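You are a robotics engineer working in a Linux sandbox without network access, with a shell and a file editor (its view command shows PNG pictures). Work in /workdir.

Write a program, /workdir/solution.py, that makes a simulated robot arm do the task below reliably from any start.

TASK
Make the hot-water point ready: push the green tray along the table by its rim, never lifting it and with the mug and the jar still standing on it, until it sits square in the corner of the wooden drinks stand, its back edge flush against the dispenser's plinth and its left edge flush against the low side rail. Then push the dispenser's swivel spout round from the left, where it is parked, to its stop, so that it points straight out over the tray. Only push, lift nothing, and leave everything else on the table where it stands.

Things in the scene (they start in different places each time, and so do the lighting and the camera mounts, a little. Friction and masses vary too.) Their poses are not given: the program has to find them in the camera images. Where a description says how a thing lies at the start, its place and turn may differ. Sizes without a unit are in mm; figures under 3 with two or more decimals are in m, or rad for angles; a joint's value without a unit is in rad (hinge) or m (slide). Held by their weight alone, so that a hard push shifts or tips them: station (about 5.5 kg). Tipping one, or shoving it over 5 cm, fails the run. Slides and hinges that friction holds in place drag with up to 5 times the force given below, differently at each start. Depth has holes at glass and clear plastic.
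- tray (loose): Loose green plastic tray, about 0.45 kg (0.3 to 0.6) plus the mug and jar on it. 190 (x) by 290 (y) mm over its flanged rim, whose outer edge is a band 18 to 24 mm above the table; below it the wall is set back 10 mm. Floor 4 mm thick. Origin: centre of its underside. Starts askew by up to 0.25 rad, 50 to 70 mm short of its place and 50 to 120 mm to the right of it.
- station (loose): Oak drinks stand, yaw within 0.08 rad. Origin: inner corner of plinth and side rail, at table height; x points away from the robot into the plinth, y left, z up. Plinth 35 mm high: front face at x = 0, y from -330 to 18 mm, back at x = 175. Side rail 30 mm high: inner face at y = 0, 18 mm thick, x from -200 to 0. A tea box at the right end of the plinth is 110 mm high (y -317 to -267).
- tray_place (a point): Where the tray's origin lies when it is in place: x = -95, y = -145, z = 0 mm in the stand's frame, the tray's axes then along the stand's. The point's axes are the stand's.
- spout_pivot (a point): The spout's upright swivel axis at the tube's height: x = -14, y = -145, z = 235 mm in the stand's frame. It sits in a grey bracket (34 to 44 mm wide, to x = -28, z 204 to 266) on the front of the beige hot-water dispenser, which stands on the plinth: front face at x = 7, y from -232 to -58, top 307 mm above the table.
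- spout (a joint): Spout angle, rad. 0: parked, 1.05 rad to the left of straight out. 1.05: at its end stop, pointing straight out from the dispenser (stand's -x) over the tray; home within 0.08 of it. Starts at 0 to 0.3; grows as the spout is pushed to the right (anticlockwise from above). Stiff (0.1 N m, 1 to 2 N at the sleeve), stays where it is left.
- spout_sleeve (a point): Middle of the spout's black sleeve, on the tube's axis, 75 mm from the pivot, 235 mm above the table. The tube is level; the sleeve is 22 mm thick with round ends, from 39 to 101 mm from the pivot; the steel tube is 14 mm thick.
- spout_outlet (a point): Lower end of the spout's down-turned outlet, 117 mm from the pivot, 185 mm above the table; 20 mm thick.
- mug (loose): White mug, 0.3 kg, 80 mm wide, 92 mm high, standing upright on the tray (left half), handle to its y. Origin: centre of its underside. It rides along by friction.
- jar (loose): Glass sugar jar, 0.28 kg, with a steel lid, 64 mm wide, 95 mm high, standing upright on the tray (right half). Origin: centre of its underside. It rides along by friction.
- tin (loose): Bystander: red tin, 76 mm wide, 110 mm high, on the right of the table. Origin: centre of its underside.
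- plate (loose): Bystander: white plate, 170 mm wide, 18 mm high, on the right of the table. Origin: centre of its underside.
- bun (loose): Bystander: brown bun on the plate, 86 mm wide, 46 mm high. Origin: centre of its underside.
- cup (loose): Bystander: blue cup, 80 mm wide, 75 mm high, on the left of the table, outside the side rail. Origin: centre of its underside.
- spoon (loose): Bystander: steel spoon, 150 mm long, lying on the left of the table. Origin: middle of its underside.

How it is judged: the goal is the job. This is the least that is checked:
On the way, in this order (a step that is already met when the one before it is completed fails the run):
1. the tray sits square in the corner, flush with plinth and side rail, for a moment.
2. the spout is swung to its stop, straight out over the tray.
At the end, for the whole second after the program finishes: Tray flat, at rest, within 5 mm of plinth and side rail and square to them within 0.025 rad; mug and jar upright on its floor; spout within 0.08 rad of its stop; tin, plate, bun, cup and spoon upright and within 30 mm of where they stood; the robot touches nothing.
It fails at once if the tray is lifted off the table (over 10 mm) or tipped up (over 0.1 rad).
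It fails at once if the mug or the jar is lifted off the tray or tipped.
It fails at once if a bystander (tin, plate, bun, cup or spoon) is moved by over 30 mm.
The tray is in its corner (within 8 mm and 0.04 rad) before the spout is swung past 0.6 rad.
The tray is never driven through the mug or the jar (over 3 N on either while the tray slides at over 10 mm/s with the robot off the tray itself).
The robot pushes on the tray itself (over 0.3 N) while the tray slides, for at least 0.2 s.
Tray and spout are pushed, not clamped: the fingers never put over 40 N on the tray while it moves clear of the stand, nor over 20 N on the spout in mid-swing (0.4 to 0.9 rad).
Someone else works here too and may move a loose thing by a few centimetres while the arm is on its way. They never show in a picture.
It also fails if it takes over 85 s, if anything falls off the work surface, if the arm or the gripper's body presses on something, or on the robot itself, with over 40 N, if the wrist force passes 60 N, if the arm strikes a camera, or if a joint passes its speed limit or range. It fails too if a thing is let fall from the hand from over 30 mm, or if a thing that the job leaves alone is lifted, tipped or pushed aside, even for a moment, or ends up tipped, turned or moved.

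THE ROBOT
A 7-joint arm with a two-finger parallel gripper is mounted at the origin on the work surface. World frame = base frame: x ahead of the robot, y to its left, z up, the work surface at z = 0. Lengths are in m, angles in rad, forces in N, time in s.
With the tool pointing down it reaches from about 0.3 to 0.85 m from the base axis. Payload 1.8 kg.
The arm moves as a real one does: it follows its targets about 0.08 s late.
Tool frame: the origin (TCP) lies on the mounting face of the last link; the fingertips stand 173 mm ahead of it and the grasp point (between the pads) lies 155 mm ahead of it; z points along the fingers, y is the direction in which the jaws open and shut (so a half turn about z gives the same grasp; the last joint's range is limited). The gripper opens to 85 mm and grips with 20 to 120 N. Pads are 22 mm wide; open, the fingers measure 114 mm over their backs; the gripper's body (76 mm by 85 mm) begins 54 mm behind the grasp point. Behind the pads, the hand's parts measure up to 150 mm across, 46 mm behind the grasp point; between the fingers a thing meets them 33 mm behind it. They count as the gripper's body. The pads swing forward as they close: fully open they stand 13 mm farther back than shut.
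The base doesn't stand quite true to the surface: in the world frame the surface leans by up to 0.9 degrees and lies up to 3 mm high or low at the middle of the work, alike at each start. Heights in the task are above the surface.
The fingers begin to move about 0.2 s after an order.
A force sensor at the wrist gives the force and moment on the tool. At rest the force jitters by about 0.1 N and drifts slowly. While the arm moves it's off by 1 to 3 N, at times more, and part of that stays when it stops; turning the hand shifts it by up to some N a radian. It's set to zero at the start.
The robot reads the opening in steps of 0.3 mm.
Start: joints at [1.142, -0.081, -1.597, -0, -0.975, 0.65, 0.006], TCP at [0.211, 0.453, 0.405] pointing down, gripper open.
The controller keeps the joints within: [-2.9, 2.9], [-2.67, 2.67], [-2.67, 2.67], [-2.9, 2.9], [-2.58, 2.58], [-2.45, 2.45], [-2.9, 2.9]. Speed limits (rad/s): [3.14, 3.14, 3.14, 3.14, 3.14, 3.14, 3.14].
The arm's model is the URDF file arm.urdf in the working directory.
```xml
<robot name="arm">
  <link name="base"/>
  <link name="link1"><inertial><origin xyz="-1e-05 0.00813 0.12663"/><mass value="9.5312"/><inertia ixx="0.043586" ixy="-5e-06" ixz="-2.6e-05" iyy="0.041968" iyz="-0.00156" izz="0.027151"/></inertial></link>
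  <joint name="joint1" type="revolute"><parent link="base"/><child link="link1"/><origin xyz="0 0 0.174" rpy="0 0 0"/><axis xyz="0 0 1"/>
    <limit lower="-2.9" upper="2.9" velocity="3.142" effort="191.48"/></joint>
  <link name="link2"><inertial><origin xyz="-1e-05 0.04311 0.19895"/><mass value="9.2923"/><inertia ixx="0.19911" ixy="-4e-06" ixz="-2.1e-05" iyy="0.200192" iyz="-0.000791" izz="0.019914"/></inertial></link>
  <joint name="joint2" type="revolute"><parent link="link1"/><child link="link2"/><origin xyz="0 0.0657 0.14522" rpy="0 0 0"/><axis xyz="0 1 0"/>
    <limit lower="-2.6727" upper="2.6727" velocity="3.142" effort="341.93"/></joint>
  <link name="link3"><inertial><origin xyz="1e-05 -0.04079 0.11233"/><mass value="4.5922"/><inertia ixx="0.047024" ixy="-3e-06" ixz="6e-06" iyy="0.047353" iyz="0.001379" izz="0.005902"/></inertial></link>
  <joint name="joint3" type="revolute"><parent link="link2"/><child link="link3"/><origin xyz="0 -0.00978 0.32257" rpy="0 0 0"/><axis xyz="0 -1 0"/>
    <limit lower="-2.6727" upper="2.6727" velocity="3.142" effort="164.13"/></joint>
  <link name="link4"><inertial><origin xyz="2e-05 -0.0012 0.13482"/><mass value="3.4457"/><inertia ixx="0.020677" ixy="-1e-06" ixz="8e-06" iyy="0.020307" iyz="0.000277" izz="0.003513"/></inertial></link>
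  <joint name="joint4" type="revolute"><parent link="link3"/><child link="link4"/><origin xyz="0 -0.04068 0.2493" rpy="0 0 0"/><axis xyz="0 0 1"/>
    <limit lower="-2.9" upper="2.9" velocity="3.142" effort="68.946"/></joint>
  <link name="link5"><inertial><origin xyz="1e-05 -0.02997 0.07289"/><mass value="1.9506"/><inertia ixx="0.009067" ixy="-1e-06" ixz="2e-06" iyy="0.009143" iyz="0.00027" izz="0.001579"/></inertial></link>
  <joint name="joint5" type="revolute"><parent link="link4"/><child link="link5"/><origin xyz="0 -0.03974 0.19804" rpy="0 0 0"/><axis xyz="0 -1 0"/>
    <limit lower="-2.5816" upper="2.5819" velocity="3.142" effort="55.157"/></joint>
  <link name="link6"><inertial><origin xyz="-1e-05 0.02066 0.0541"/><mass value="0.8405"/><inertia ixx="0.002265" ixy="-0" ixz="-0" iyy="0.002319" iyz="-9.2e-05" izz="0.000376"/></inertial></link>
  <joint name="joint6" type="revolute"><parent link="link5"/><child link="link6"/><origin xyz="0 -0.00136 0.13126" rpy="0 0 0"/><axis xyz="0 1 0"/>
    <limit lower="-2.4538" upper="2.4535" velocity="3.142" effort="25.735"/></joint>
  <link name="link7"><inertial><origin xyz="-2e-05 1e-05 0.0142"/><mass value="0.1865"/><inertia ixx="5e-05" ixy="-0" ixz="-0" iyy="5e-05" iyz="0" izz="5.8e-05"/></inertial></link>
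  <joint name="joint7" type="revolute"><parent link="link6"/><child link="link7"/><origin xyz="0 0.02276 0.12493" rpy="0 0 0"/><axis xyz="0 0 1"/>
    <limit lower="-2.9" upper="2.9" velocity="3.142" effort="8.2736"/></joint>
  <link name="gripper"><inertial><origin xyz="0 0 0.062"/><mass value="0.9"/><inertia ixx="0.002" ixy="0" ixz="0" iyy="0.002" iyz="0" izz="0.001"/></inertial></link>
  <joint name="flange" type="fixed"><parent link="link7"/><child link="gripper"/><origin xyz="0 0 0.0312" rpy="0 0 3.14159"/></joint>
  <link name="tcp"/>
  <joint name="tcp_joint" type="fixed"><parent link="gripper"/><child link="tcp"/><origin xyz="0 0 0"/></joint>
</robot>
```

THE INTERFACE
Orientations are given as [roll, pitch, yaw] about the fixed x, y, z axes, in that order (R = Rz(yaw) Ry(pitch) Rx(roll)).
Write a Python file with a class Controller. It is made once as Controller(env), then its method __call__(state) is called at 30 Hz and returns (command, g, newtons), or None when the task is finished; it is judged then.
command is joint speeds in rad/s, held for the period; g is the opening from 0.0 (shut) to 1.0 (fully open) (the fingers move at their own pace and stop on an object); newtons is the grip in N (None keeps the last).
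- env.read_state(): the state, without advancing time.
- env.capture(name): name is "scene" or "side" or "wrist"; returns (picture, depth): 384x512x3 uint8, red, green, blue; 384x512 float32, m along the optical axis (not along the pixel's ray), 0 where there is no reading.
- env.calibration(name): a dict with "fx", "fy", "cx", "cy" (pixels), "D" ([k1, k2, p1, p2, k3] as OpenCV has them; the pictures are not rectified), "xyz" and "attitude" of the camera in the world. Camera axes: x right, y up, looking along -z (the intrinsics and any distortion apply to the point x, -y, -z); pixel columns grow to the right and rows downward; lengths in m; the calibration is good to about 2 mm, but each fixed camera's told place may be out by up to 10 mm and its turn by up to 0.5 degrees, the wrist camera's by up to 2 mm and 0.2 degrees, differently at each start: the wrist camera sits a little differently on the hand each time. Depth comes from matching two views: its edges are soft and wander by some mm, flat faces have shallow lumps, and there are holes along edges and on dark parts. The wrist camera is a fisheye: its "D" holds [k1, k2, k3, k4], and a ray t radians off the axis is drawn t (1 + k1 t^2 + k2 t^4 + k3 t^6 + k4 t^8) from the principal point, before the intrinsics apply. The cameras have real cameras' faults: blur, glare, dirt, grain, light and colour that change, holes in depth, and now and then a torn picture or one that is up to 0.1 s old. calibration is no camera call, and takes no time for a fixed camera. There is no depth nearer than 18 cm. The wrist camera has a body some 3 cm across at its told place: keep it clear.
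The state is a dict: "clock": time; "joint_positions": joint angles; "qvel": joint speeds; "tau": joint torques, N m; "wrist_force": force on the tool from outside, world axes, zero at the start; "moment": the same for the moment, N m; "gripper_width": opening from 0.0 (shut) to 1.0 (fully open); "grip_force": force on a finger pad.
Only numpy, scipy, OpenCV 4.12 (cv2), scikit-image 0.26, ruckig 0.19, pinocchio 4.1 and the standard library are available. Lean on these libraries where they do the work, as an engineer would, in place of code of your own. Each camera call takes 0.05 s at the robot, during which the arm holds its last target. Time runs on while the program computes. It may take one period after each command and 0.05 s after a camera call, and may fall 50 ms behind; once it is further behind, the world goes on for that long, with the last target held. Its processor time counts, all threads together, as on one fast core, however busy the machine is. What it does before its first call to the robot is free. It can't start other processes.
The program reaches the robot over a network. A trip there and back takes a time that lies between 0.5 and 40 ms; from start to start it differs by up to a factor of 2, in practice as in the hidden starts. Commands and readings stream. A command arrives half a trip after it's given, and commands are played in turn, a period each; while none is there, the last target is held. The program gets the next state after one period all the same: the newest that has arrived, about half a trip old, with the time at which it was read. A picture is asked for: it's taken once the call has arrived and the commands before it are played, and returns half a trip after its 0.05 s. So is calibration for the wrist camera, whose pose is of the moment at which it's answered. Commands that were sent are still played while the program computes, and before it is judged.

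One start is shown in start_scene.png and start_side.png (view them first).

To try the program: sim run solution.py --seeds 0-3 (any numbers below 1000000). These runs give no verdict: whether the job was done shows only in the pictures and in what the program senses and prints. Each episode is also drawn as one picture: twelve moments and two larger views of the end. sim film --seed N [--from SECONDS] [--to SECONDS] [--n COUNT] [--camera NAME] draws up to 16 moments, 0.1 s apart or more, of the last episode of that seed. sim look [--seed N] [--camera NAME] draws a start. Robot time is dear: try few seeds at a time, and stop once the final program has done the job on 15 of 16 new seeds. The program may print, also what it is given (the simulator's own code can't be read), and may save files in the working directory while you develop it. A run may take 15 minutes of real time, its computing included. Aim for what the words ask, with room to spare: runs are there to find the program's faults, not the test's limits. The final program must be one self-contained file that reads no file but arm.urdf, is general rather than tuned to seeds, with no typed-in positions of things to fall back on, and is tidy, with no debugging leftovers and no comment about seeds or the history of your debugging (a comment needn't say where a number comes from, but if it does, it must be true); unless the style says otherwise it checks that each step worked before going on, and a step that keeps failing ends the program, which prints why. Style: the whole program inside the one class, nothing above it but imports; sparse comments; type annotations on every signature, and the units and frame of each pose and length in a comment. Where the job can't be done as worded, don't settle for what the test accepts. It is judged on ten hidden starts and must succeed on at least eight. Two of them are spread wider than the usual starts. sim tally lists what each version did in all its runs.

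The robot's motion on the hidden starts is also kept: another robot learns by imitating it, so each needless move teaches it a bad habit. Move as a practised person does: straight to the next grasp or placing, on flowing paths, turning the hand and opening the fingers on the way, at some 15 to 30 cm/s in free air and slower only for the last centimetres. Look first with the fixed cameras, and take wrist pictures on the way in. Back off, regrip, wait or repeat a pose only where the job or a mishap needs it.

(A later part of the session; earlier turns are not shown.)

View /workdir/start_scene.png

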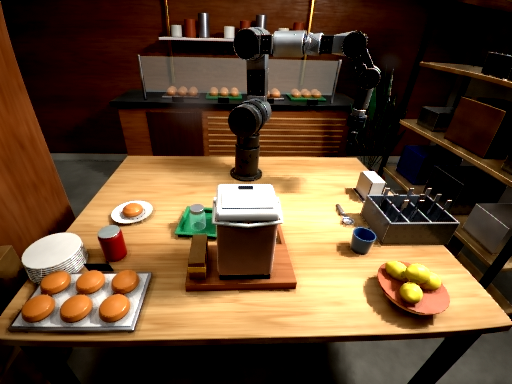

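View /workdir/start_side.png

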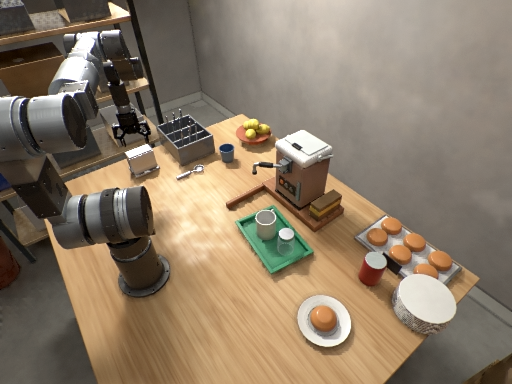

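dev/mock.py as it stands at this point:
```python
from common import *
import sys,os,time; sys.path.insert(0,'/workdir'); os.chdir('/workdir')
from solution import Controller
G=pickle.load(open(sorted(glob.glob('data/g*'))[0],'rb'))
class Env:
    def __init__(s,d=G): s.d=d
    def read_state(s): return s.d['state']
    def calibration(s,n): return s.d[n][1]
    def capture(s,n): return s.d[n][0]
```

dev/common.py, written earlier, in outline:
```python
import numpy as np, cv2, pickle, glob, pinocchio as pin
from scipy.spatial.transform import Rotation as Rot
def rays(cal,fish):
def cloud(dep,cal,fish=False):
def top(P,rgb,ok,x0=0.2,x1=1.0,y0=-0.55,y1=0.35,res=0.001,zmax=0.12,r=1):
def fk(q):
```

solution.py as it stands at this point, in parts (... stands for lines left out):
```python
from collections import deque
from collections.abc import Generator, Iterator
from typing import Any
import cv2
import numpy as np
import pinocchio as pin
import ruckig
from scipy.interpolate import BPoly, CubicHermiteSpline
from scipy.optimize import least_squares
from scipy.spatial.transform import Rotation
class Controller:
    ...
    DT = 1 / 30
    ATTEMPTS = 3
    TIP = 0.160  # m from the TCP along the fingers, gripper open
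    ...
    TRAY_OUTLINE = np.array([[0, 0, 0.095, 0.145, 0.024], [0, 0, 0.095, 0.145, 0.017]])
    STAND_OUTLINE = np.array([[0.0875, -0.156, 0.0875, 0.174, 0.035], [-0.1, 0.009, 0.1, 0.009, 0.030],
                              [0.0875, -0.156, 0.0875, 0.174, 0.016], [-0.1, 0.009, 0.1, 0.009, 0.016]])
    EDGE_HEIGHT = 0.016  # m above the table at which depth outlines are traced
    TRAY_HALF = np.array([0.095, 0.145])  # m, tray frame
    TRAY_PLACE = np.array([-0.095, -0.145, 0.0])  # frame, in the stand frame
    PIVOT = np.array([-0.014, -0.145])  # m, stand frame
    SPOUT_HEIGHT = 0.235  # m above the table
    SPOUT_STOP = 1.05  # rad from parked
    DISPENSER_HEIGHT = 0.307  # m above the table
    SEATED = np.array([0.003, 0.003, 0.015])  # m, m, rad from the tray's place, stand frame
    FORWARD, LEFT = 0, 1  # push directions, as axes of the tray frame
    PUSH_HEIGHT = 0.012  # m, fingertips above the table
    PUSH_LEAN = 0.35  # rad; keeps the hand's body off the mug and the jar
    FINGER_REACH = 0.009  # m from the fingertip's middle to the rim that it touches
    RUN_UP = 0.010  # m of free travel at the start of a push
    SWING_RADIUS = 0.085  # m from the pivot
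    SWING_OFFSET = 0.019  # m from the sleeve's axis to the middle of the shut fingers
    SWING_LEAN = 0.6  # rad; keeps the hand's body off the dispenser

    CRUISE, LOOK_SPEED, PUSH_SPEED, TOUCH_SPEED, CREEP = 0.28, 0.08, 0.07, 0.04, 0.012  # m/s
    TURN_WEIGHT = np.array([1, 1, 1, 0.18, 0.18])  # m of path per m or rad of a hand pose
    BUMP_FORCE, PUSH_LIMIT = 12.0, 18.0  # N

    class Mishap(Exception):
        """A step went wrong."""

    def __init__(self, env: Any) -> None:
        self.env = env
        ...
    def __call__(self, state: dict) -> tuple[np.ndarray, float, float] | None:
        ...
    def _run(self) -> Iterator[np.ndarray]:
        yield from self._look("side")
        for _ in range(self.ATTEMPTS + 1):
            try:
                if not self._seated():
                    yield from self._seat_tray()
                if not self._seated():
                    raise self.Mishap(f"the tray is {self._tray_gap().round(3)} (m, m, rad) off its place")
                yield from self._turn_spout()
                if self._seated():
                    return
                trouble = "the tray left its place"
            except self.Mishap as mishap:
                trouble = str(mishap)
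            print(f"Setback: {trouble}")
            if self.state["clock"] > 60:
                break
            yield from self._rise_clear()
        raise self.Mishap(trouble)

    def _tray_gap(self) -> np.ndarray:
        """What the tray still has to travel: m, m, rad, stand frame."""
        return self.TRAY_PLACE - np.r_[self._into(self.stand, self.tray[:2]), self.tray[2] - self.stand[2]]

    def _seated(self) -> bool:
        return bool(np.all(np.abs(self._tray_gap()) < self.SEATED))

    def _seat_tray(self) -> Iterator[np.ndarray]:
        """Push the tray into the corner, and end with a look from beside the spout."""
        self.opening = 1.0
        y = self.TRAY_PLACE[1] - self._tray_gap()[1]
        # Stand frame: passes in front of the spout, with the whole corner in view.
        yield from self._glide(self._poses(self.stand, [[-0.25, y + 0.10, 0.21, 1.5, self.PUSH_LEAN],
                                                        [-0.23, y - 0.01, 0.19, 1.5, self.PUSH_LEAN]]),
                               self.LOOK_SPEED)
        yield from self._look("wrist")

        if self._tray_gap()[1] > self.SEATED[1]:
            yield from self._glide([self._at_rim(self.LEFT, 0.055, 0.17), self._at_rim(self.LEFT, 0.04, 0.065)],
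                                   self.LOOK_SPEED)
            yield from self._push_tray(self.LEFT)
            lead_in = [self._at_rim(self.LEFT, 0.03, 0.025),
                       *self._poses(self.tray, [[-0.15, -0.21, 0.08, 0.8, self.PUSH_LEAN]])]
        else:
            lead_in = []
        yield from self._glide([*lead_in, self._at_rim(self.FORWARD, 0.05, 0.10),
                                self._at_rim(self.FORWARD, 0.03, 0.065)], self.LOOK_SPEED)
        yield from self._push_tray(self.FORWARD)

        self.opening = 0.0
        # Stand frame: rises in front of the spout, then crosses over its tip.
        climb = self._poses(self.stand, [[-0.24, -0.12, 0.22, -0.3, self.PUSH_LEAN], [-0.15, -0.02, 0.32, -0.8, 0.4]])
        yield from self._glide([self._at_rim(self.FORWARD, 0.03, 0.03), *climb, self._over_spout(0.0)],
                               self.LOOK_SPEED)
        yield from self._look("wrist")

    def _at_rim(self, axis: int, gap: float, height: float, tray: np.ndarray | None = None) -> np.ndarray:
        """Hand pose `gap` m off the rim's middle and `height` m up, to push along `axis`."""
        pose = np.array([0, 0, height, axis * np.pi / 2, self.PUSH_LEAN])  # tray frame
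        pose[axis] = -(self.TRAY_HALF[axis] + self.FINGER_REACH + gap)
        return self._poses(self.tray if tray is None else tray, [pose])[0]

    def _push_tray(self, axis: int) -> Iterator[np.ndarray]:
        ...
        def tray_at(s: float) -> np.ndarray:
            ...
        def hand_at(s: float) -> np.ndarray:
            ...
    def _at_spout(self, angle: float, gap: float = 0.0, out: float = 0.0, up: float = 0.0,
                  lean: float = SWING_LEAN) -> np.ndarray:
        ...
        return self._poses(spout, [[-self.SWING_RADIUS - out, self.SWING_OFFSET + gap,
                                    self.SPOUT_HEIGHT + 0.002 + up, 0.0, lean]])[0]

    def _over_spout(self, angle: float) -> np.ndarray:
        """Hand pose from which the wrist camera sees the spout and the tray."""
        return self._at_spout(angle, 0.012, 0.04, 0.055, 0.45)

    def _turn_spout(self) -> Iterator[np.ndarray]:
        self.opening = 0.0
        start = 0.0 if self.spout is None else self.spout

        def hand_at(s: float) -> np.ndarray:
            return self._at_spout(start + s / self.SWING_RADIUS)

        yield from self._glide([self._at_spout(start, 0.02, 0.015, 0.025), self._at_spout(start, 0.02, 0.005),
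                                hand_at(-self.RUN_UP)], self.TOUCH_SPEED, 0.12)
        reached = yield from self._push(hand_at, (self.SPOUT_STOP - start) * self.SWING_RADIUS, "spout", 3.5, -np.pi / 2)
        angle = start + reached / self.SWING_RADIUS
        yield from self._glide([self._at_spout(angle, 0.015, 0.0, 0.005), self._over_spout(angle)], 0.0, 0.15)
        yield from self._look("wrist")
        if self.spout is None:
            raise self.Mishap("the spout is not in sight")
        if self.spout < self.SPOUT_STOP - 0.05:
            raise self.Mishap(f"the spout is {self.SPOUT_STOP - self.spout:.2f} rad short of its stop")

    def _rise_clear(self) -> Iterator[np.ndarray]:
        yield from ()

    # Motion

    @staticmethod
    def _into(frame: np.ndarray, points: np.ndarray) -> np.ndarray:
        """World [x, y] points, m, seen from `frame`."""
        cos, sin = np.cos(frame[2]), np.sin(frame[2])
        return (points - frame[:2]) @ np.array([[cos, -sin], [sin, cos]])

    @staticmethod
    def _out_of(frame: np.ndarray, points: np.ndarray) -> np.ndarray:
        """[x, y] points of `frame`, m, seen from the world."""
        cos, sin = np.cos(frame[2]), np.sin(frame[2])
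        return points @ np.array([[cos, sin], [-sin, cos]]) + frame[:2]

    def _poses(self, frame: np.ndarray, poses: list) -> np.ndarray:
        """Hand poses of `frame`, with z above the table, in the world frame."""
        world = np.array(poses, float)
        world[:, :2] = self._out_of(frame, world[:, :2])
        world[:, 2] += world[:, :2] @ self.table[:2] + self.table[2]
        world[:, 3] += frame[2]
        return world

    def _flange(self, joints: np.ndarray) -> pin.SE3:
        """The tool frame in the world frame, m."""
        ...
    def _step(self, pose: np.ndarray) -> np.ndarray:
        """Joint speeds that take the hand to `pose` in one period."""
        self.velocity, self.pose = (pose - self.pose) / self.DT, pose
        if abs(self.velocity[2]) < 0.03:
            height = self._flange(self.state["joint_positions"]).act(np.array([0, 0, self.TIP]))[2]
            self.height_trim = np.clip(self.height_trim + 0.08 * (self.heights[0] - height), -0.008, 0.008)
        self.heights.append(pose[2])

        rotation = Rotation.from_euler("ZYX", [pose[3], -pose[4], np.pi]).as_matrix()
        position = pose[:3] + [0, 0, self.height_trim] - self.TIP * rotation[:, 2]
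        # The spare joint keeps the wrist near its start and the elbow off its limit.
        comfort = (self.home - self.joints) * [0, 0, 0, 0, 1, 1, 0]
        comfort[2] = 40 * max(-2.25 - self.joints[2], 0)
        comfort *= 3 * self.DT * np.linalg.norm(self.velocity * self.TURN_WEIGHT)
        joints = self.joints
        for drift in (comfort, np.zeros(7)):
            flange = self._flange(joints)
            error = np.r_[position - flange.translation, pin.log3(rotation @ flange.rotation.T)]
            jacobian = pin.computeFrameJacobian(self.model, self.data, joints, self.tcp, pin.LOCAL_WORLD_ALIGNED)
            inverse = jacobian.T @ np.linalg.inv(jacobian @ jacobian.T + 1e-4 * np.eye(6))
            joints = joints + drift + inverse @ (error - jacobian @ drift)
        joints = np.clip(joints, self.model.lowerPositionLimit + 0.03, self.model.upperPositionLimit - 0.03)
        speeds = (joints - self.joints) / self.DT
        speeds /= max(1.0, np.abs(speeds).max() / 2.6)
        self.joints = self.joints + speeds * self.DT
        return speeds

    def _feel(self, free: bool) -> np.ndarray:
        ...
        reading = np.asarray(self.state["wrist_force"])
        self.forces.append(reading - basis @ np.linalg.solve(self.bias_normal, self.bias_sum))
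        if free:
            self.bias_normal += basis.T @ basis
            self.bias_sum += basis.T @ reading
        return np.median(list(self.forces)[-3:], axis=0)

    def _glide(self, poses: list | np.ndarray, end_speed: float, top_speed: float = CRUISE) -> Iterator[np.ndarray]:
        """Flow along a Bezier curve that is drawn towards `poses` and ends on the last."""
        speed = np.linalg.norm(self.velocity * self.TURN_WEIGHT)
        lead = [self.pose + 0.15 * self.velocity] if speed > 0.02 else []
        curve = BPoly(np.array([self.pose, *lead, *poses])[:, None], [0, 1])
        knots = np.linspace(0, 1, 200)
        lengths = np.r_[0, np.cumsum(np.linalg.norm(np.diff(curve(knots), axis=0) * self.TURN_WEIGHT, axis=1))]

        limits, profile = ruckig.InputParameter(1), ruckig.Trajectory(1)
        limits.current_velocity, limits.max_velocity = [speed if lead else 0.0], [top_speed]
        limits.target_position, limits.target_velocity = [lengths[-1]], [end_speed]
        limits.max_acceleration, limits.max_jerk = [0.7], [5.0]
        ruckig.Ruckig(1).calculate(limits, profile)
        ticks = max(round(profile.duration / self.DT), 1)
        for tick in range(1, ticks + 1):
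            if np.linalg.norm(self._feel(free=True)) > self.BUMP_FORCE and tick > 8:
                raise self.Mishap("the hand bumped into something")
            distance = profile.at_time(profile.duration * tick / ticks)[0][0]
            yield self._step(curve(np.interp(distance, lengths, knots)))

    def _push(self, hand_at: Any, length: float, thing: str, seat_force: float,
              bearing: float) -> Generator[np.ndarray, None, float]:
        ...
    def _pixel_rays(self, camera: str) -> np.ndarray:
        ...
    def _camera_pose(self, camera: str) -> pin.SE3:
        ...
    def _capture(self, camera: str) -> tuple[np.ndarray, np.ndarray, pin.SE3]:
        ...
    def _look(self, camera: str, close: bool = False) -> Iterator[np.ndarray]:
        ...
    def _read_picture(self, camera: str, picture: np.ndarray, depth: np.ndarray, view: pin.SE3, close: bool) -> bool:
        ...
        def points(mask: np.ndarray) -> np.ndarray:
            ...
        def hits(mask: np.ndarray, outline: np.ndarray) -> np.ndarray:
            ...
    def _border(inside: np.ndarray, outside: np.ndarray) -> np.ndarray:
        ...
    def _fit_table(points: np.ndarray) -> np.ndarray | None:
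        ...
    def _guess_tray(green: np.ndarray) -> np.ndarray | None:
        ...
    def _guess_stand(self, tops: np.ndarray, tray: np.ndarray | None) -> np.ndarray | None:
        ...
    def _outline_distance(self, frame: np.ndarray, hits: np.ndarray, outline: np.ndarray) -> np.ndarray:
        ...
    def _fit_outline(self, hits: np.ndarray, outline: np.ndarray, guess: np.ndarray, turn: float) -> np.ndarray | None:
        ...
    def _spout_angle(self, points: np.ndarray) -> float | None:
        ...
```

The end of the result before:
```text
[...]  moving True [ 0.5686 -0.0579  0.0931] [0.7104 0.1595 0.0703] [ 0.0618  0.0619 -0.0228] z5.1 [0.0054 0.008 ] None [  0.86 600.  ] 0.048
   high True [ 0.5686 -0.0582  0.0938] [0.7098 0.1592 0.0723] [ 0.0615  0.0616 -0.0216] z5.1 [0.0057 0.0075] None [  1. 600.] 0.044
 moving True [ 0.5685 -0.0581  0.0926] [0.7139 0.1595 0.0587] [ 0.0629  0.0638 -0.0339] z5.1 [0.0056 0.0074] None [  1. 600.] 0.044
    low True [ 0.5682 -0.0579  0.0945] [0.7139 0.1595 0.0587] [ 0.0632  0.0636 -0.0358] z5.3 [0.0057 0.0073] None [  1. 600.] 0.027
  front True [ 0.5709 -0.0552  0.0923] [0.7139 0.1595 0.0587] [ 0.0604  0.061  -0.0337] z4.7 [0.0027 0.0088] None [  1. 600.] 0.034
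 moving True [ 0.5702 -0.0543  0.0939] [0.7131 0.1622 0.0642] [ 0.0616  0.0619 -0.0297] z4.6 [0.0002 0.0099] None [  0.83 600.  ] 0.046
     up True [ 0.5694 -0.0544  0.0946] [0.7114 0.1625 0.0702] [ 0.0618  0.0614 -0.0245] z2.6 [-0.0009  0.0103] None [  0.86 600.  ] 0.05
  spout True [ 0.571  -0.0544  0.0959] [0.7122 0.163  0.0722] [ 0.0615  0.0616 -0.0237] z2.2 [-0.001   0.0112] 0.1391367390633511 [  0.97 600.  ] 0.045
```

```bash
cd /workdir/dev; cat > t2.py <<'E'
from mock import *
def box(x,y,z,n=5): return np.stack(np.meshgrid(np.linspace(*x,n),np.linspace(*y,n),np.linspace(*z,n)),-1).reshape(-1,3)
def hand(op):
    P=[box((-.038,.038),(-.0425,.0425),(-.1,.101),7),box((.068,.102),(-.02,.014),(.012,.046),3)]
    for s in(1,-1):
        if op: P+=[box((-.011,.011),(s*.0425,s*.057),(.122,.16)),box((-.019,.019),(s*.02,s*.075),(.07,.118))]
        else: P+=[box((-.011,.011),(0,s*.0145),(.135,.173)),box((-.019,.019),(0,s*.035),(.115,.135)),box((-.019,.019),(0,s*.07),(.07,.115))]
    return np.vstack(P)
H=[hand(0),hand(1)]
def sbox(P,lo,hi):
    d=np.maximum(np.array(lo)-P,P-np.array(hi));return (np.linalg.norm(np.maximum(d,0),axis=1)+np.minimum(d.max(1),0)).min()
def scyl(P,c,r,h):
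    d=np.c_[np.linalg.norm(P[:,:2]-c,axis=1)-r,P[:,2]-h];return (np.linalg.norm(np.maximum(d,0),axis=1)+np.minimum(d.max(1),0)).min()
def seg(P,a,b,r):
    t=np.clip((P-a)@(b-a)/((b-a)@(b-a)),0,1);return np.linalg.norm(P-a-t[:,None]*(b-a),axis=1).min()-r
class M(Controller):
    pushing=None
    def _look(s,cam,close=False):
        s.tray,s.stand,s.spout=s.T.copy(),s.S.copy(),s.A;s.marks.append(round(s.state['clock'],1));yield from()
    def _feel(s,free): return np.array(s.F)
    def _push(s,hand_at,length,thing,*a):
        s.pushing=thing;g=super()._push(hand_at,length,thing,*a);R=None;A=s.A
        try:
            while True:
                v=next(g);d=g.gi_frame.f_locals['s']
                if thing=='tray': s.T=hand_at.__closure__[hand_at.__code__.co_freevars.index('tray_at')].cell_contents(np.clip(d,0,length))
                else: s.A=A+np.clip(d,0,length)/s.SWING_RADIUS
                if d>length: s.F=[30,0,0]
                yield v
        except StopIteration as e: R=e.value
        s.F=[0,0,0];s.pushing=None
        if thing=='tray':
            l=s._into(s.S,s.T[:2]);s.T[:2]=s._out_of(s.S,np.minimum(l,s.TRAY_PLACE[:2]))
        return R
def run(S,gap,A,draw=False):
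    c=M(Env());c.S=np.array(S);c.A=A;c.F=[0,0,0];c.marks=[]
    c.T=np.r_[c._out_of(c.S,c.TRAY_PLACE[:2]-gap[:2]),S[2]-gap[2]]
    st=dict(G['state']);q=st['joint_positions'].copy();Q=[];V=[];C={};PP=[]
    while True:
        r=c(st)
        if r is None:break
        q=q+r[0]/30;st=dict(st,clock=st['clock']+1/30,joint_positions=q);Q.append(q);V.append(r[0]);T=fk(q)
        PP.append(np.r_[T.act(np.array([0,0,.16])),c.pose])
        P=H[int(c.opening)]@T.rotation.T+T.translation
        Ps=np.c_[c._into(c.S,P[:,:2]),P[:,2]];Pt=np.c_[c._into(c.T,P[:,:2]),P[:,2]]
        u=np.array([-np.cos(1.05-c.A),np.sin(1.05-c.A),0]);pv=np.array([-.014,-.145,.235])
        d=dict(disp=min(sbox(Ps,(.007,-.232,0),(.17,-.058,.307)),sbox(Ps,(0,-.238,.275),(.17,-.052,.307))),tea=sbox(Ps,(.01,-.317,0),(.17,-.267,.11)),
          jar=min(scyl(Pt,(x,-.092),.032,.099) for x in(-.042,0,.042)),mug=min(scyl(Pt,(x,.06),.04,.096) for x in(-.035,.035)),table=P[:,2].min(),rail=sbox(Ps,(-.2,0,0),(0,.018,.03)),
          outlet=seg(Ps,pv+.117*u,pv+.117*u-[0,0,.045],.01))
        if c.pushing!='spout':d['sleeve']=seg(Ps,pv+.05*u,pv+.09*u,.011)
        if c.pushing!='tray':d['rim']=sbox(Pt,(-.095,-.145,.018),(.095,.145,.024))
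        for k in d:
            if k not in C or d[k]*1000<C[k][0]:C[k]=(int(d[k]*1000),round(st['clock'],1))
    Q=np.array(Q);V=np.array(V);PP=np.array(PP);t=np.arange(len(Q))/30
    print(S,gap,A,'T %.1f'%t[-1],c.marks,'\n  min',Q.min(0).round(2),'max',Q.max(0).round(2),'v',np.abs(V).max(0).round(1),'err %.4f'%np.abs(PP[:,:3]-PP[:,3:6]).max(),'\n  ',C)
    if draw: plot([('p',t,PP[:,:3]),('ang',t,PP[:,6:]),('speed',t,np.linalg.norm(np.gradient(PP[:,:3],t,axis=0),axis=1)),('q',t,Q),('v',t,V)],'pics/p.png')
if __name__=='__main__':
  run([.67,.15,0],np.array([.06,.085,.1]),.15,True)
  run([.58,.05,.1],np.array([.1,.14,-.3]),.4)
  run([.58,.32,-.1],np.array([.09,.04,.15]),0)
  run([.77,.0,.1],np.array([.05,.14,-.3]),0)
  run([.77,.33,-.1],np.array([.05,.05,.25]),.4)
  run([.67,.15,0],np.array([.0,.01,.0]),1.05)
E
python t2.py
```

View /workdir/pics/p.png

```text
Done: the tray is in its corner and the spout is at its stop.
[0.67, 0.15, 0] [0.06  0.085 0.1  ] 0.15 T 16.9 [0.0, 2.6, 3.8, 8.6, 13.1, 17.0] 
  min [-0.71 -0.64 -2.38 -0.61 -1.18 -0.28 -2.24] max [ 1.14  0.45 -1.31  0.37 -0.75  0.77  1.61] v [1.3 1.1 1.  0.8 0.6 0.9 2.6] err 0.0025 
   {'disp': (14, 13.9), 'tea': (77, 6.4), 'jar': (14, 4.8), 'mug': (15, 11.1), 'table': (-3, 11.2), 'rail': (72, 10.7), 'outlet': (2, 13.8), 'sleeve': (-6, 16.2), 'rim': (0, 11.1)}
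Done: the tray is in its corner and the spout is at its stop.
[0.58, 0.05, 0.1] [ 0.1   0.14 -0.3 ] 0.4 T 18.7 [0.0, 3.1, 4.4, 10.0, 15.0, 18.8] 
  min [-1.03 -0.8  -2.49 -0.54 -1.42 -0.42 -2.77] max [ 1.14  0.82 -0.92  0.36 -0.77  1.01  1.34] v [1.2 1.3 0.9 1.2 1.  1.1 2.1] err 0.0024 
   {'disp': (33, 15.1), 'tea': (108, 8.2), 'jar': (14, 5.4), 'mug': (15, 13.0), 'table': (-3, 13.0), 'rail': (72, 12.6), 'outlet': (2, 15.9), 'sleeve': (-6, 18.0), 'rim': (0, 13.0)}
Done: the tray is in its corner and the spout is at its stop.
[0.58, 0.32, -0.1] [0.09 0.04 0.15] 0 T 16.1 [0.0, 1.7, 2.8, 7.1, 12.1, 16.1] 
  min [-0.53 -0.88 -2.51 -0.6  -1.74 -0.56 -1.94] max [ 1.16  0.44 -1.13  0.37 -0.89  0.84  2.03] v [1.7 1.4 1.  0.9 1.4 1.5 2.6] err 0.0425 
   {'disp': (7, 12.9), 'tea': (113, 5.2), 'jar': (14, 3.8), 'mug': (15, 10.1), 'table': (-3, 10.1), 'rail': (72, 9.7), 'outlet': (2, 12.8), 'sleeve': (-6, 15.3), 'rim': (0, 10.1)}
Done: the tray is in its corner and the spout is at its stop.
[0.77, 0.0, 0.1] [ 0.05  0.14 -0.3 ] 0 T 18.9 [0.0, 3.5, 4.8, 10.5, 14.9, 19.0] 
  min [-0.75 -0.52 -1.98 -0.72 -1.94  0.31 -2.58] max [1.14 2.64 2.3  0.5  0.07 2.   0.83] v [0.9 1.9 2.6 1.  2.6 2.6 1.4] err 0.0723 
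   {'disp': (7, 15.7), 'tea': (74, 8.6), 'jar': (-7, 5.8), 'mug': (12, 11.4), 'table': (-4, 13.0), 'rail': (72, 12.3), 'outlet': (2, 15.6), 'sleeve': (-6, 18.2), 'rim': (-2, 5.6)}
Done: the tray is in its corner and the spout is at its stop.
[0.77, 0.33, -0.1] [0.05 0.05 0.25] 0.4 T 15.8 [0.0, 2.0, 3.2, 7.6, 12.0, 15.8] 
  min [-0.32 -0.32 -2.2  -0.6  -0.98  0.14 -1.8 ] max [ 1.14  0.86 -0.51  0.39 -0.56  1.15  1.67] v [1.  1.1 1.5 0.9 0.3 0.8 2.6] err 0.0025 
   {'disp': (33, 12.2), 'tea': (74, 5.7), 'jar': (14, 4.2), 'mug': (15, 10.0), 'table': (-3, 10.1), 'rail': (72, 9.7), 'outlet': (2, 13.0), 'sleeve': (-6, 15.1), 'rim': (0, 10.0)}
Done: the tray is in its corner and the spout is at its stop.
[0.67, 0.15, 0] [0.   0.01 0.  ] 1.05 T 14.5 [0.0, 2.3, 3.7, 7.3, 10.9, 14.5] 
  min [-0.57 -0.53 -2.33 -0.47 -1.04 -0.08 -2.16] max [ 1.14  0.55 -1.33  0.38 -0.74  0.77  1.53] v [1.1 1.  1.  0.8 0.4 0.6 2.4] err 0.0028 
   {'disp': (35, 11.0), 'tea': (29, 4.4), 'jar': (14, 4.7), 'mug': (14, 8.9), 'table': (-3, 9.0), 'rail': (73, 8.8), 'outlet': (2, 13.6), 'sleeve': (-6, 13.7), 'rim': (0, 8.9)}
```

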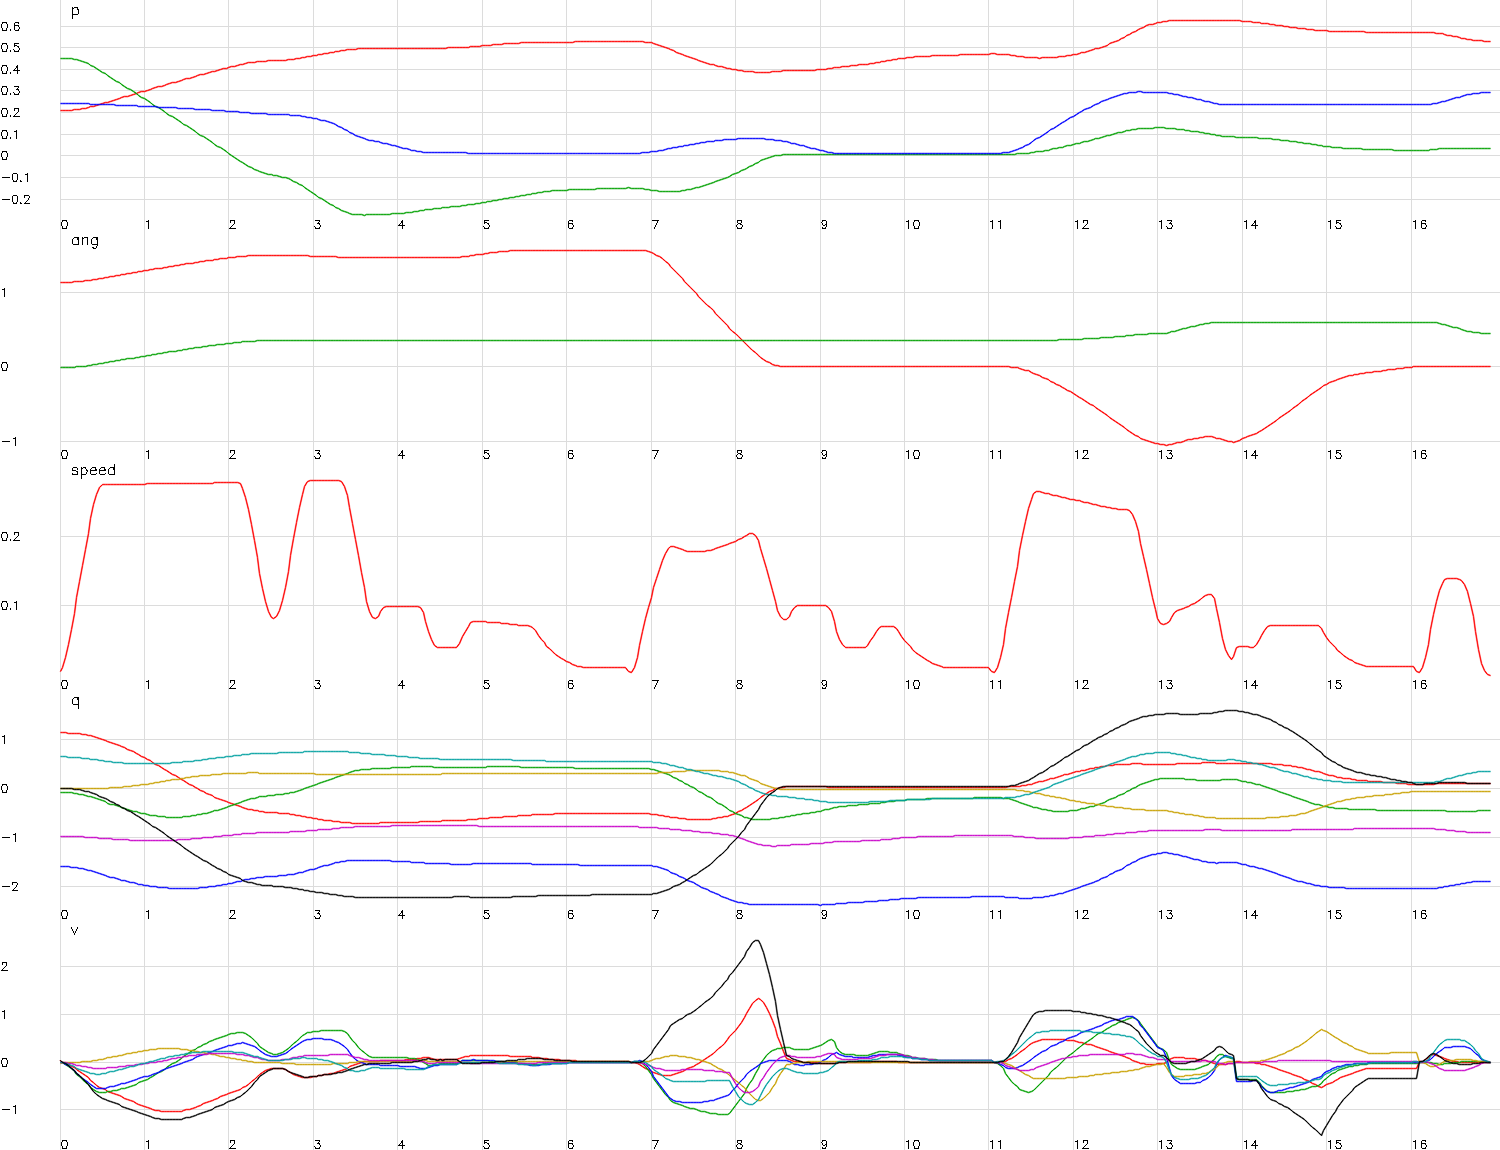

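```bash
cd /workdir; python - <<'E'
s=open('solution.py').read()
def rep(a,b):
    global s
    assert s.count(a)==1,a
    s=s.replace(a,b)
rep('''                    yield from self._seat_tray()
                if not self._seated():
                    raise self.Mishap(f"the tray is {self._tray_gap().round(3)} (m, m, rad) off its place")
                yield from self._turn_spout()
                if self._seated():
                    return
                trouble = "the tray left its place"
''','''                    yield from self._seat_tray()
                yield from self._go_to_spout()
                self._check_tray()
                yield from self._turn_spout()
                self._check_tray()
                return
''')
rep('''    def _seat_tray(self) -> Iterator[np.ndarray]:
        """Push the tray into the corner, and end with a look from beside the spout."""
''','''    def _check_tray(self) -> None:
        if not self._seated():
            x, y, yaw = self._tray_gap()
            raise self.Mishap(f"the tray is {x * 1000:.0f} mm off the plinth, {y * 1000:.0f} mm off the rail "
                              f"and {yaw:.3f} rad askew")

    def _seat_tray(self) -> Iterator[np.ndarray]:
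''')
rep('''
        self.opening = 0.0
        # Stand frame: rises in front of the spout, then crosses over its tip.
        climb = self._poses(self.stand, [[-0.24, -0.12, 0.22, -0.3, self.PUSH_LEAN], [-0.15, -0.02, 0.32, -0.8, 0.4]])
        yield from self._glide([self._at_rim(self.FORWARD, 0.03, 0.03), *climb, self._over_spout(0.0)],
                               self.LOOK_SPEED)
        yield from self._look("wrist")
''','')
rep('''    def _turn_spout(self) -> Iterator[np.ndarray]:
        self.opening = 0.0
        start = 0.0 if self.spout is None else self.spout

        def hand_at(s: float) -> np.ndarray:
            return self._at_spout(start + s / self.SWING_RADIUS)

        yield from self._glide([self._at_spout(start, 0.02, 0.015, 0.025), self._at_spout(start, 0.02, 0.005),
''','''    def _go_to_spout(self) -> Iterator[np.ndarray]:
        # Stand frame: rises in front of the spout, then crosses over its tip.
        climb = self._poses(self.stand, [[-0.24, -0.12, 0.24, -0.3, self.PUSH_LEAN], [-0.15, -0.02, 0.33, -0.8, 0.4]])
        for speeds in self._glide([self._drawn_back(0.03, 0.02), *climb, self._over_spout(0.1)], self.LOOK_SPEED):
            if self.pose[2] > 0.06:
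                self.opening = 0.0
            yield speeds
        yield from self._look("wrist")

    def _turn_spout(self) -> Iterator[np.ndarray]:
        for _ in range(self.ATTEMPTS):
            yield from self._swing(max(self.spout or 0.0, 0.0))
            yield from self._look("wrist")
            if self.spout is not None and self.spout > self.SPOUT_STOP - 0.05:
                return
        raise self.Mishap("the spout is not seen at its stop")

    def _swing(self, start: float) -> Iterator[np.ndarray]:
        """Push the sleeve round from `start` rad to the stop with the back of a finger, and lift off."""

        def hand_at(s: float) -> np.ndarray:
            return self._at_spout(start + max(s, 0) / self.SWING_RADIUS, max(-s, 0))

        yield from self._glide([self._at_spout(start, 0.016, 0.02, 0.025), self._at_spout(start, 0.016, 0.005),
''')
rep('''        yield from self._look("wrist")
        if self.spout is None:
            raise self.Mishap("the spout is not in sight")
        if self.spout < self.SPOUT_STOP - 0.05:
            raise self.Mishap(f"the spout is {self.SPOUT_STOP - self.spout:.2f} rad short of its stop")

    def _rise_clear(self) -> Iterator[np.ndarray]:
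        yield from ()
''','''
    def _drawn_back(self, back: float, up: float) -> np.ndarray:
        """The present hand pose, moved `back` m against its heading and `up` m."""
        return self.pose + [-back * np.cos(self.pose[3]), -back * np.sin(self.pose[3]), up, 0, 0]

    def _rise_clear(self) -> Iterator[np.ndarray]:
        """After a mishap, go up and in front of the stand, and look again."""
        self.velocity = np.zeros(5)
        up = max(0.28 - self.pose[2], 0.02)
        front = self._poses(self.stand, [[-0.25, -0.15, 0.28, 0.4, self.PUSH_LEAN]])
        yield from self._glide([self._drawn_back(0.03, 0.03), self._drawn_back(0.04, up), *front], self.LOOK_SPEED,
                               guarded=False)
''')
rep('''        comfort[2] = 40 * max(-2.25 - self.joints[2], 0)
        comfort *= 3 * self.DT * np.linalg.norm(self.velocity * self.TURN_WEIGHT)
''','''        comfort[2] = 20 * (np.clip(self.joints[2], -2.15, -1.2) - self.joints[2])
        comfort *= 3 * self.DT * np.linalg.norm(self.velocity[:3])
''')
rep('''    def _glide(self, poses: list | np.ndarray, end_speed: float, top_speed: float = CRUISE) -> Iterator[np.ndarray]:
        """Flow along a Bezier curve that is drawn towards `poses` and ends on the last."""
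        speed = np.linalg.norm(self.velocity * self.TURN_WEIGHT)
''','''    @staticmethod
    def _strides(poses: np.ndarray) -> np.ndarray:
        """Path length, m, between successive hand poses; turning the wrist counts as travel too."""
        twist = np.diff(np.arctan2(poses[:, 1], poses[:, 0]) - poses[:, 3])
        return np.maximum(np.linalg.norm(np.diff(poses, axis=0) * [1, 1, 1, 0, 0.15], axis=1), 0.14 * np.abs(twist))

    def _glide(self, poses: list | np.ndarray, end_speed: float, top_speed: float = CRUISE,
               guarded: bool = True) -> Iterator[np.ndarray]:
        """Flow along a Bezier curve that is drawn towards `poses` and ends on the last."""
        speed = self._strides(np.array([self.pose, self.pose + self.velocity * self.DT]))[0] / self.DT
''')
rep("np.cumsum(np.linalg.norm(np.diff(curve(knots), axis=0) * self.TURN_WEIGHT, axis=1))","np.cumsum(self._strides(curve(knots)))")
rep("> self.BUMP_FORCE and tick > 8:","> self.BUMP_FORCE and guarded and tick > 8:")
rep("    TURN_WEIGHT = np.array([1, 1, 1, 0.18, 0.18])  # m of path per m or rad of a hand pose\n","")
open('solution.py','w').write(s)
E
cat > dev/tail.py <<'E'


import pickle, time
_Base = Controller
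class Controller(_Base):
    def __init__(s, env):
        s.log=[]; s.pics=[]; s.phase=''; s.ff=np.zeros(3)
        super().__init__(env)
    def __call__(s, st):
        r=super().__call__(st)
        s.log.append((st,s.joints.copy(),s.pose.copy(),s.phase,s.forces[-1].copy(),s.height_trim))
        if r is None:
            key=int(abs(s.env.calibration('side')['xyz'][0])*1e6)
            print('key',key,'t %.1f'%st['clock'])
            pickle.dump((s.log,s.pics),open('/workdir/data/r%d.pkl'%key,'wb'))
        return r
    def _read_picture(s,cam,pic,dep,view,*a):
        pri=(s.tray,s.stand); t=time.process_time()
        ok=super()._read_picture(cam,pic,dep,view,*a); t=time.process_time()-t
        s.pics.append(dict(cam=cam,pic=pic,dep=dep,view=view.homogeneous,a=a,prior=pri,post=(s.tray,s.stand,s.table),ok=ok,t=s.state['clock']))
        f=lambda v:' '.join('%.1f'%x for x in np.array(v)*1000)
        if s.tray is not None: print('%.1f %s %s gap[%s] stand[%s] z%.1f spout %s cpu %.2f'%(s.state['clock'],cam,ok,f(s._tray_gap()),f(s.stand),1000*s.table@np.r_[s.tray[:2],1],s.spout and round(s.spout,3),t))
        return ok
    def _push(s,hand_at,length,thing,*a):
        s.phase=thing; z=np.median(s.forces,axis=0)
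        r=yield from super()._push(hand_at,length,thing,*a)
        s.phase=''
        print('   push %s len %.1f over %.1f drag %.1f F'%(thing,length*1000,(r-length)*1000,s.drag[thing]),(s.forces[-1]-z).round(1))
        return r
E
cat > dev/go.sh <<'E'
cd /workdir; cat solution.py dev/tail.py > dev/logged.py; sim run dev/logged.py --seeds $1
E
cat > dev/pl.py <<'E'
from common import *
import sys
log,pics=pickle.load(open('/workdir/data/r%s.pkl'%sys.argv[1],'rb'))
t=np.array([l[0]['clock'] for l in log]);q=np.array([l[0]['joint_positions'] for l in log]);p=np.array([l[2] for l in log])
F=np.array([l[4] for l in log]);P=np.array([fk(x).act(np.array([0,0,.16])) for x in q])
c,s=np.cos(p[:,3]),np.sin(p[:,3]);Fl=np.c_[-(c*F[:,0]+s*F[:,1]),-(-s*F[:,0]+c*F[:,1]),F[:,2]]
plot([('F along, side, up',t,Fl),('P-ref',t,np.clip((P-p[:,:3])*1000,-10,10)),('z, trim',t,np.c_[np.minimum(P[:,2],.03),[l[5] for l in log]]*1000),('speed',t,np.linalg.norm(np.gradient(P,t,axis=0),axis=1)),('grip',t,[[l[0]['gripper_width']*10,l[0]['grip_force']] for l in log])],'/workdir/pics/p.png',W=1800,H=280)
E
cd dev; python t2.py | grep -v Done
```

```text
[0.67, 0.15, 0] [0.06  0.085 0.1  ] 0.15 T 16.3 [0.0, 2.5, 3.7, 8.2, 12.5, 16.3] 
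  min [-0.71 -0.65 -2.4  -0.61 -1.14 -0.24 -2.24] max [ 1.14  0.45 -1.39  0.37 -0.75  0.77  1.52] v [1.4 1.5 1.3 0.9 0.6 0.9 2.6] err 0.0062 
   {'disp': (20, 13.3), 'tea': (77, 6.3), 'jar': (14, 4.7), 'mug': (15, 10.7), 'table': (8, 4.9), 'rail': (72, 10.3), 'outlet': (2, 13.2), 'sleeve': (-6, 15.5), 'rim': (1, 6.8)}
[0.58, 0.05, 0.1] [ 0.1   0.14 -0.3 ] 0.4 T 17.8 [0.0, 3.1, 4.3, 9.5, 14.3, 17.8] 
  min [-1.02 -0.85 -2.53 -0.49 -1.39 -0.31 -2.78] max [ 1.14  0.76 -1.01  0.36 -0.5   1.14  1.24] v [1.3 1.7 1.3 1.2 1.2 1.2 2.1] err 0.0024 
   {'disp': (41, 14.4), 'tea': (108, 8.1), 'jar': (14, 5.3), 'mug': (15, 12.5), 'table': (8, 5.5), 'rail': (72, 12.1), 'outlet': (2, 15.0), 'sleeve': (-6, 17.0), 'rim': (1, 8.1)}
[0.58, 0.32, -0.1] [0.09 0.04 0.15] 0 T 15.5 [0.0, 1.6, 2.8, 6.8, 11.6, 15.6] 
  min [-0.54 -0.98 -2.54 -0.6  -1.65 -0.4  -1.94] max [ 1.15  0.4  -1.2   0.37 -0.97  0.77  1.96] v [1.8 1.7 1.1 0.9 1.4 1.3 2.6] err 0.0551 
   {'disp': (11, 12.4), 'tea': (113, 5.2), 'jar': (14, 3.8), 'mug': (15, 9.8), 'table': (8, 3.9), 'rail': (72, 9.4), 'outlet': (2, 12.3), 'sleeve': (-6, 14.8), 'rim': (1, 5.2)}
[0.77, 0.0, 0.1] [ 0.05  0.14 -0.3 ] 0 T 18.2 [0.0, 3.5, 4.8, 10.0, 14.3, 18.2] 
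  min [-0.68 -0.52 -2.16 -0.58 -1.06  0.23 -2.58] max [1.14 1.6  0.03 0.38 0.1  1.99 1.29] v [0.9 2.  2.6 1.  1.6 2.  2.1] err 0.0692 
   {'disp': (11, 15.1), 'tea': (74, 8.6), 'jar': (-7, 5.8), 'mug': (15, 12.4), 'table': (2, 5.8), 'rail': (72, 12.1), 'outlet': (2, 15.0), 'sleeve': (-6, 17.4), 'rim': (-2, 5.5)}
[0.77, 0.33, -0.1] [0.05 0.05 0.25] 0.4 T 14.9 [0.0, 2.0, 3.2, 7.2, 11.5, 15.0] 
  min [-0.32 -0.31 -2.18 -0.61 -0.98  0.12 -1.8 ] max [ 1.14  0.68 -0.81  0.39 -0.37  1.26  1.63] v [1.  1.4 1.4 0.9 1.1 1.3 2.6] err 0.0232 
   {'disp': (41, 11.6), 'tea': (74, 5.7), 'jar': (14, 4.2), 'mug': (15, 9.6), 'table': (8, 4.4), 'rail': (72, 9.3), 'outlet': (2, 12.2), 'sleeve': (-6, 14.2), 'rim': (1, 5.8)}
[0.67, 0.15, 0] [0.   0.01 0.  ] 1.05 T 13.3 [0.0, 2.3, 3.6, 6.9, 10.3, 13.4] 
  min [-0.57 -0.53 -2.31 -0.46 -1.06 -0.11 -2.16] max [ 1.14  0.55 -1.35  0.38 -0.74  0.77  1.44] v [1.3 1.5 1.4 0.9 0.5 0.8 2.6] err 0.0064 
   {'disp': (44, 10.3), 'tea': (29, 4.3), 'jar': (14, 4.7), 'mug': (14, 8.5), 'table': (8, 4.8), 'rail': (73, 8.4), 'outlet': (2, 11.8), 'sleeve': (-6, 12.6), 'rim': (0, 8.5)}
```

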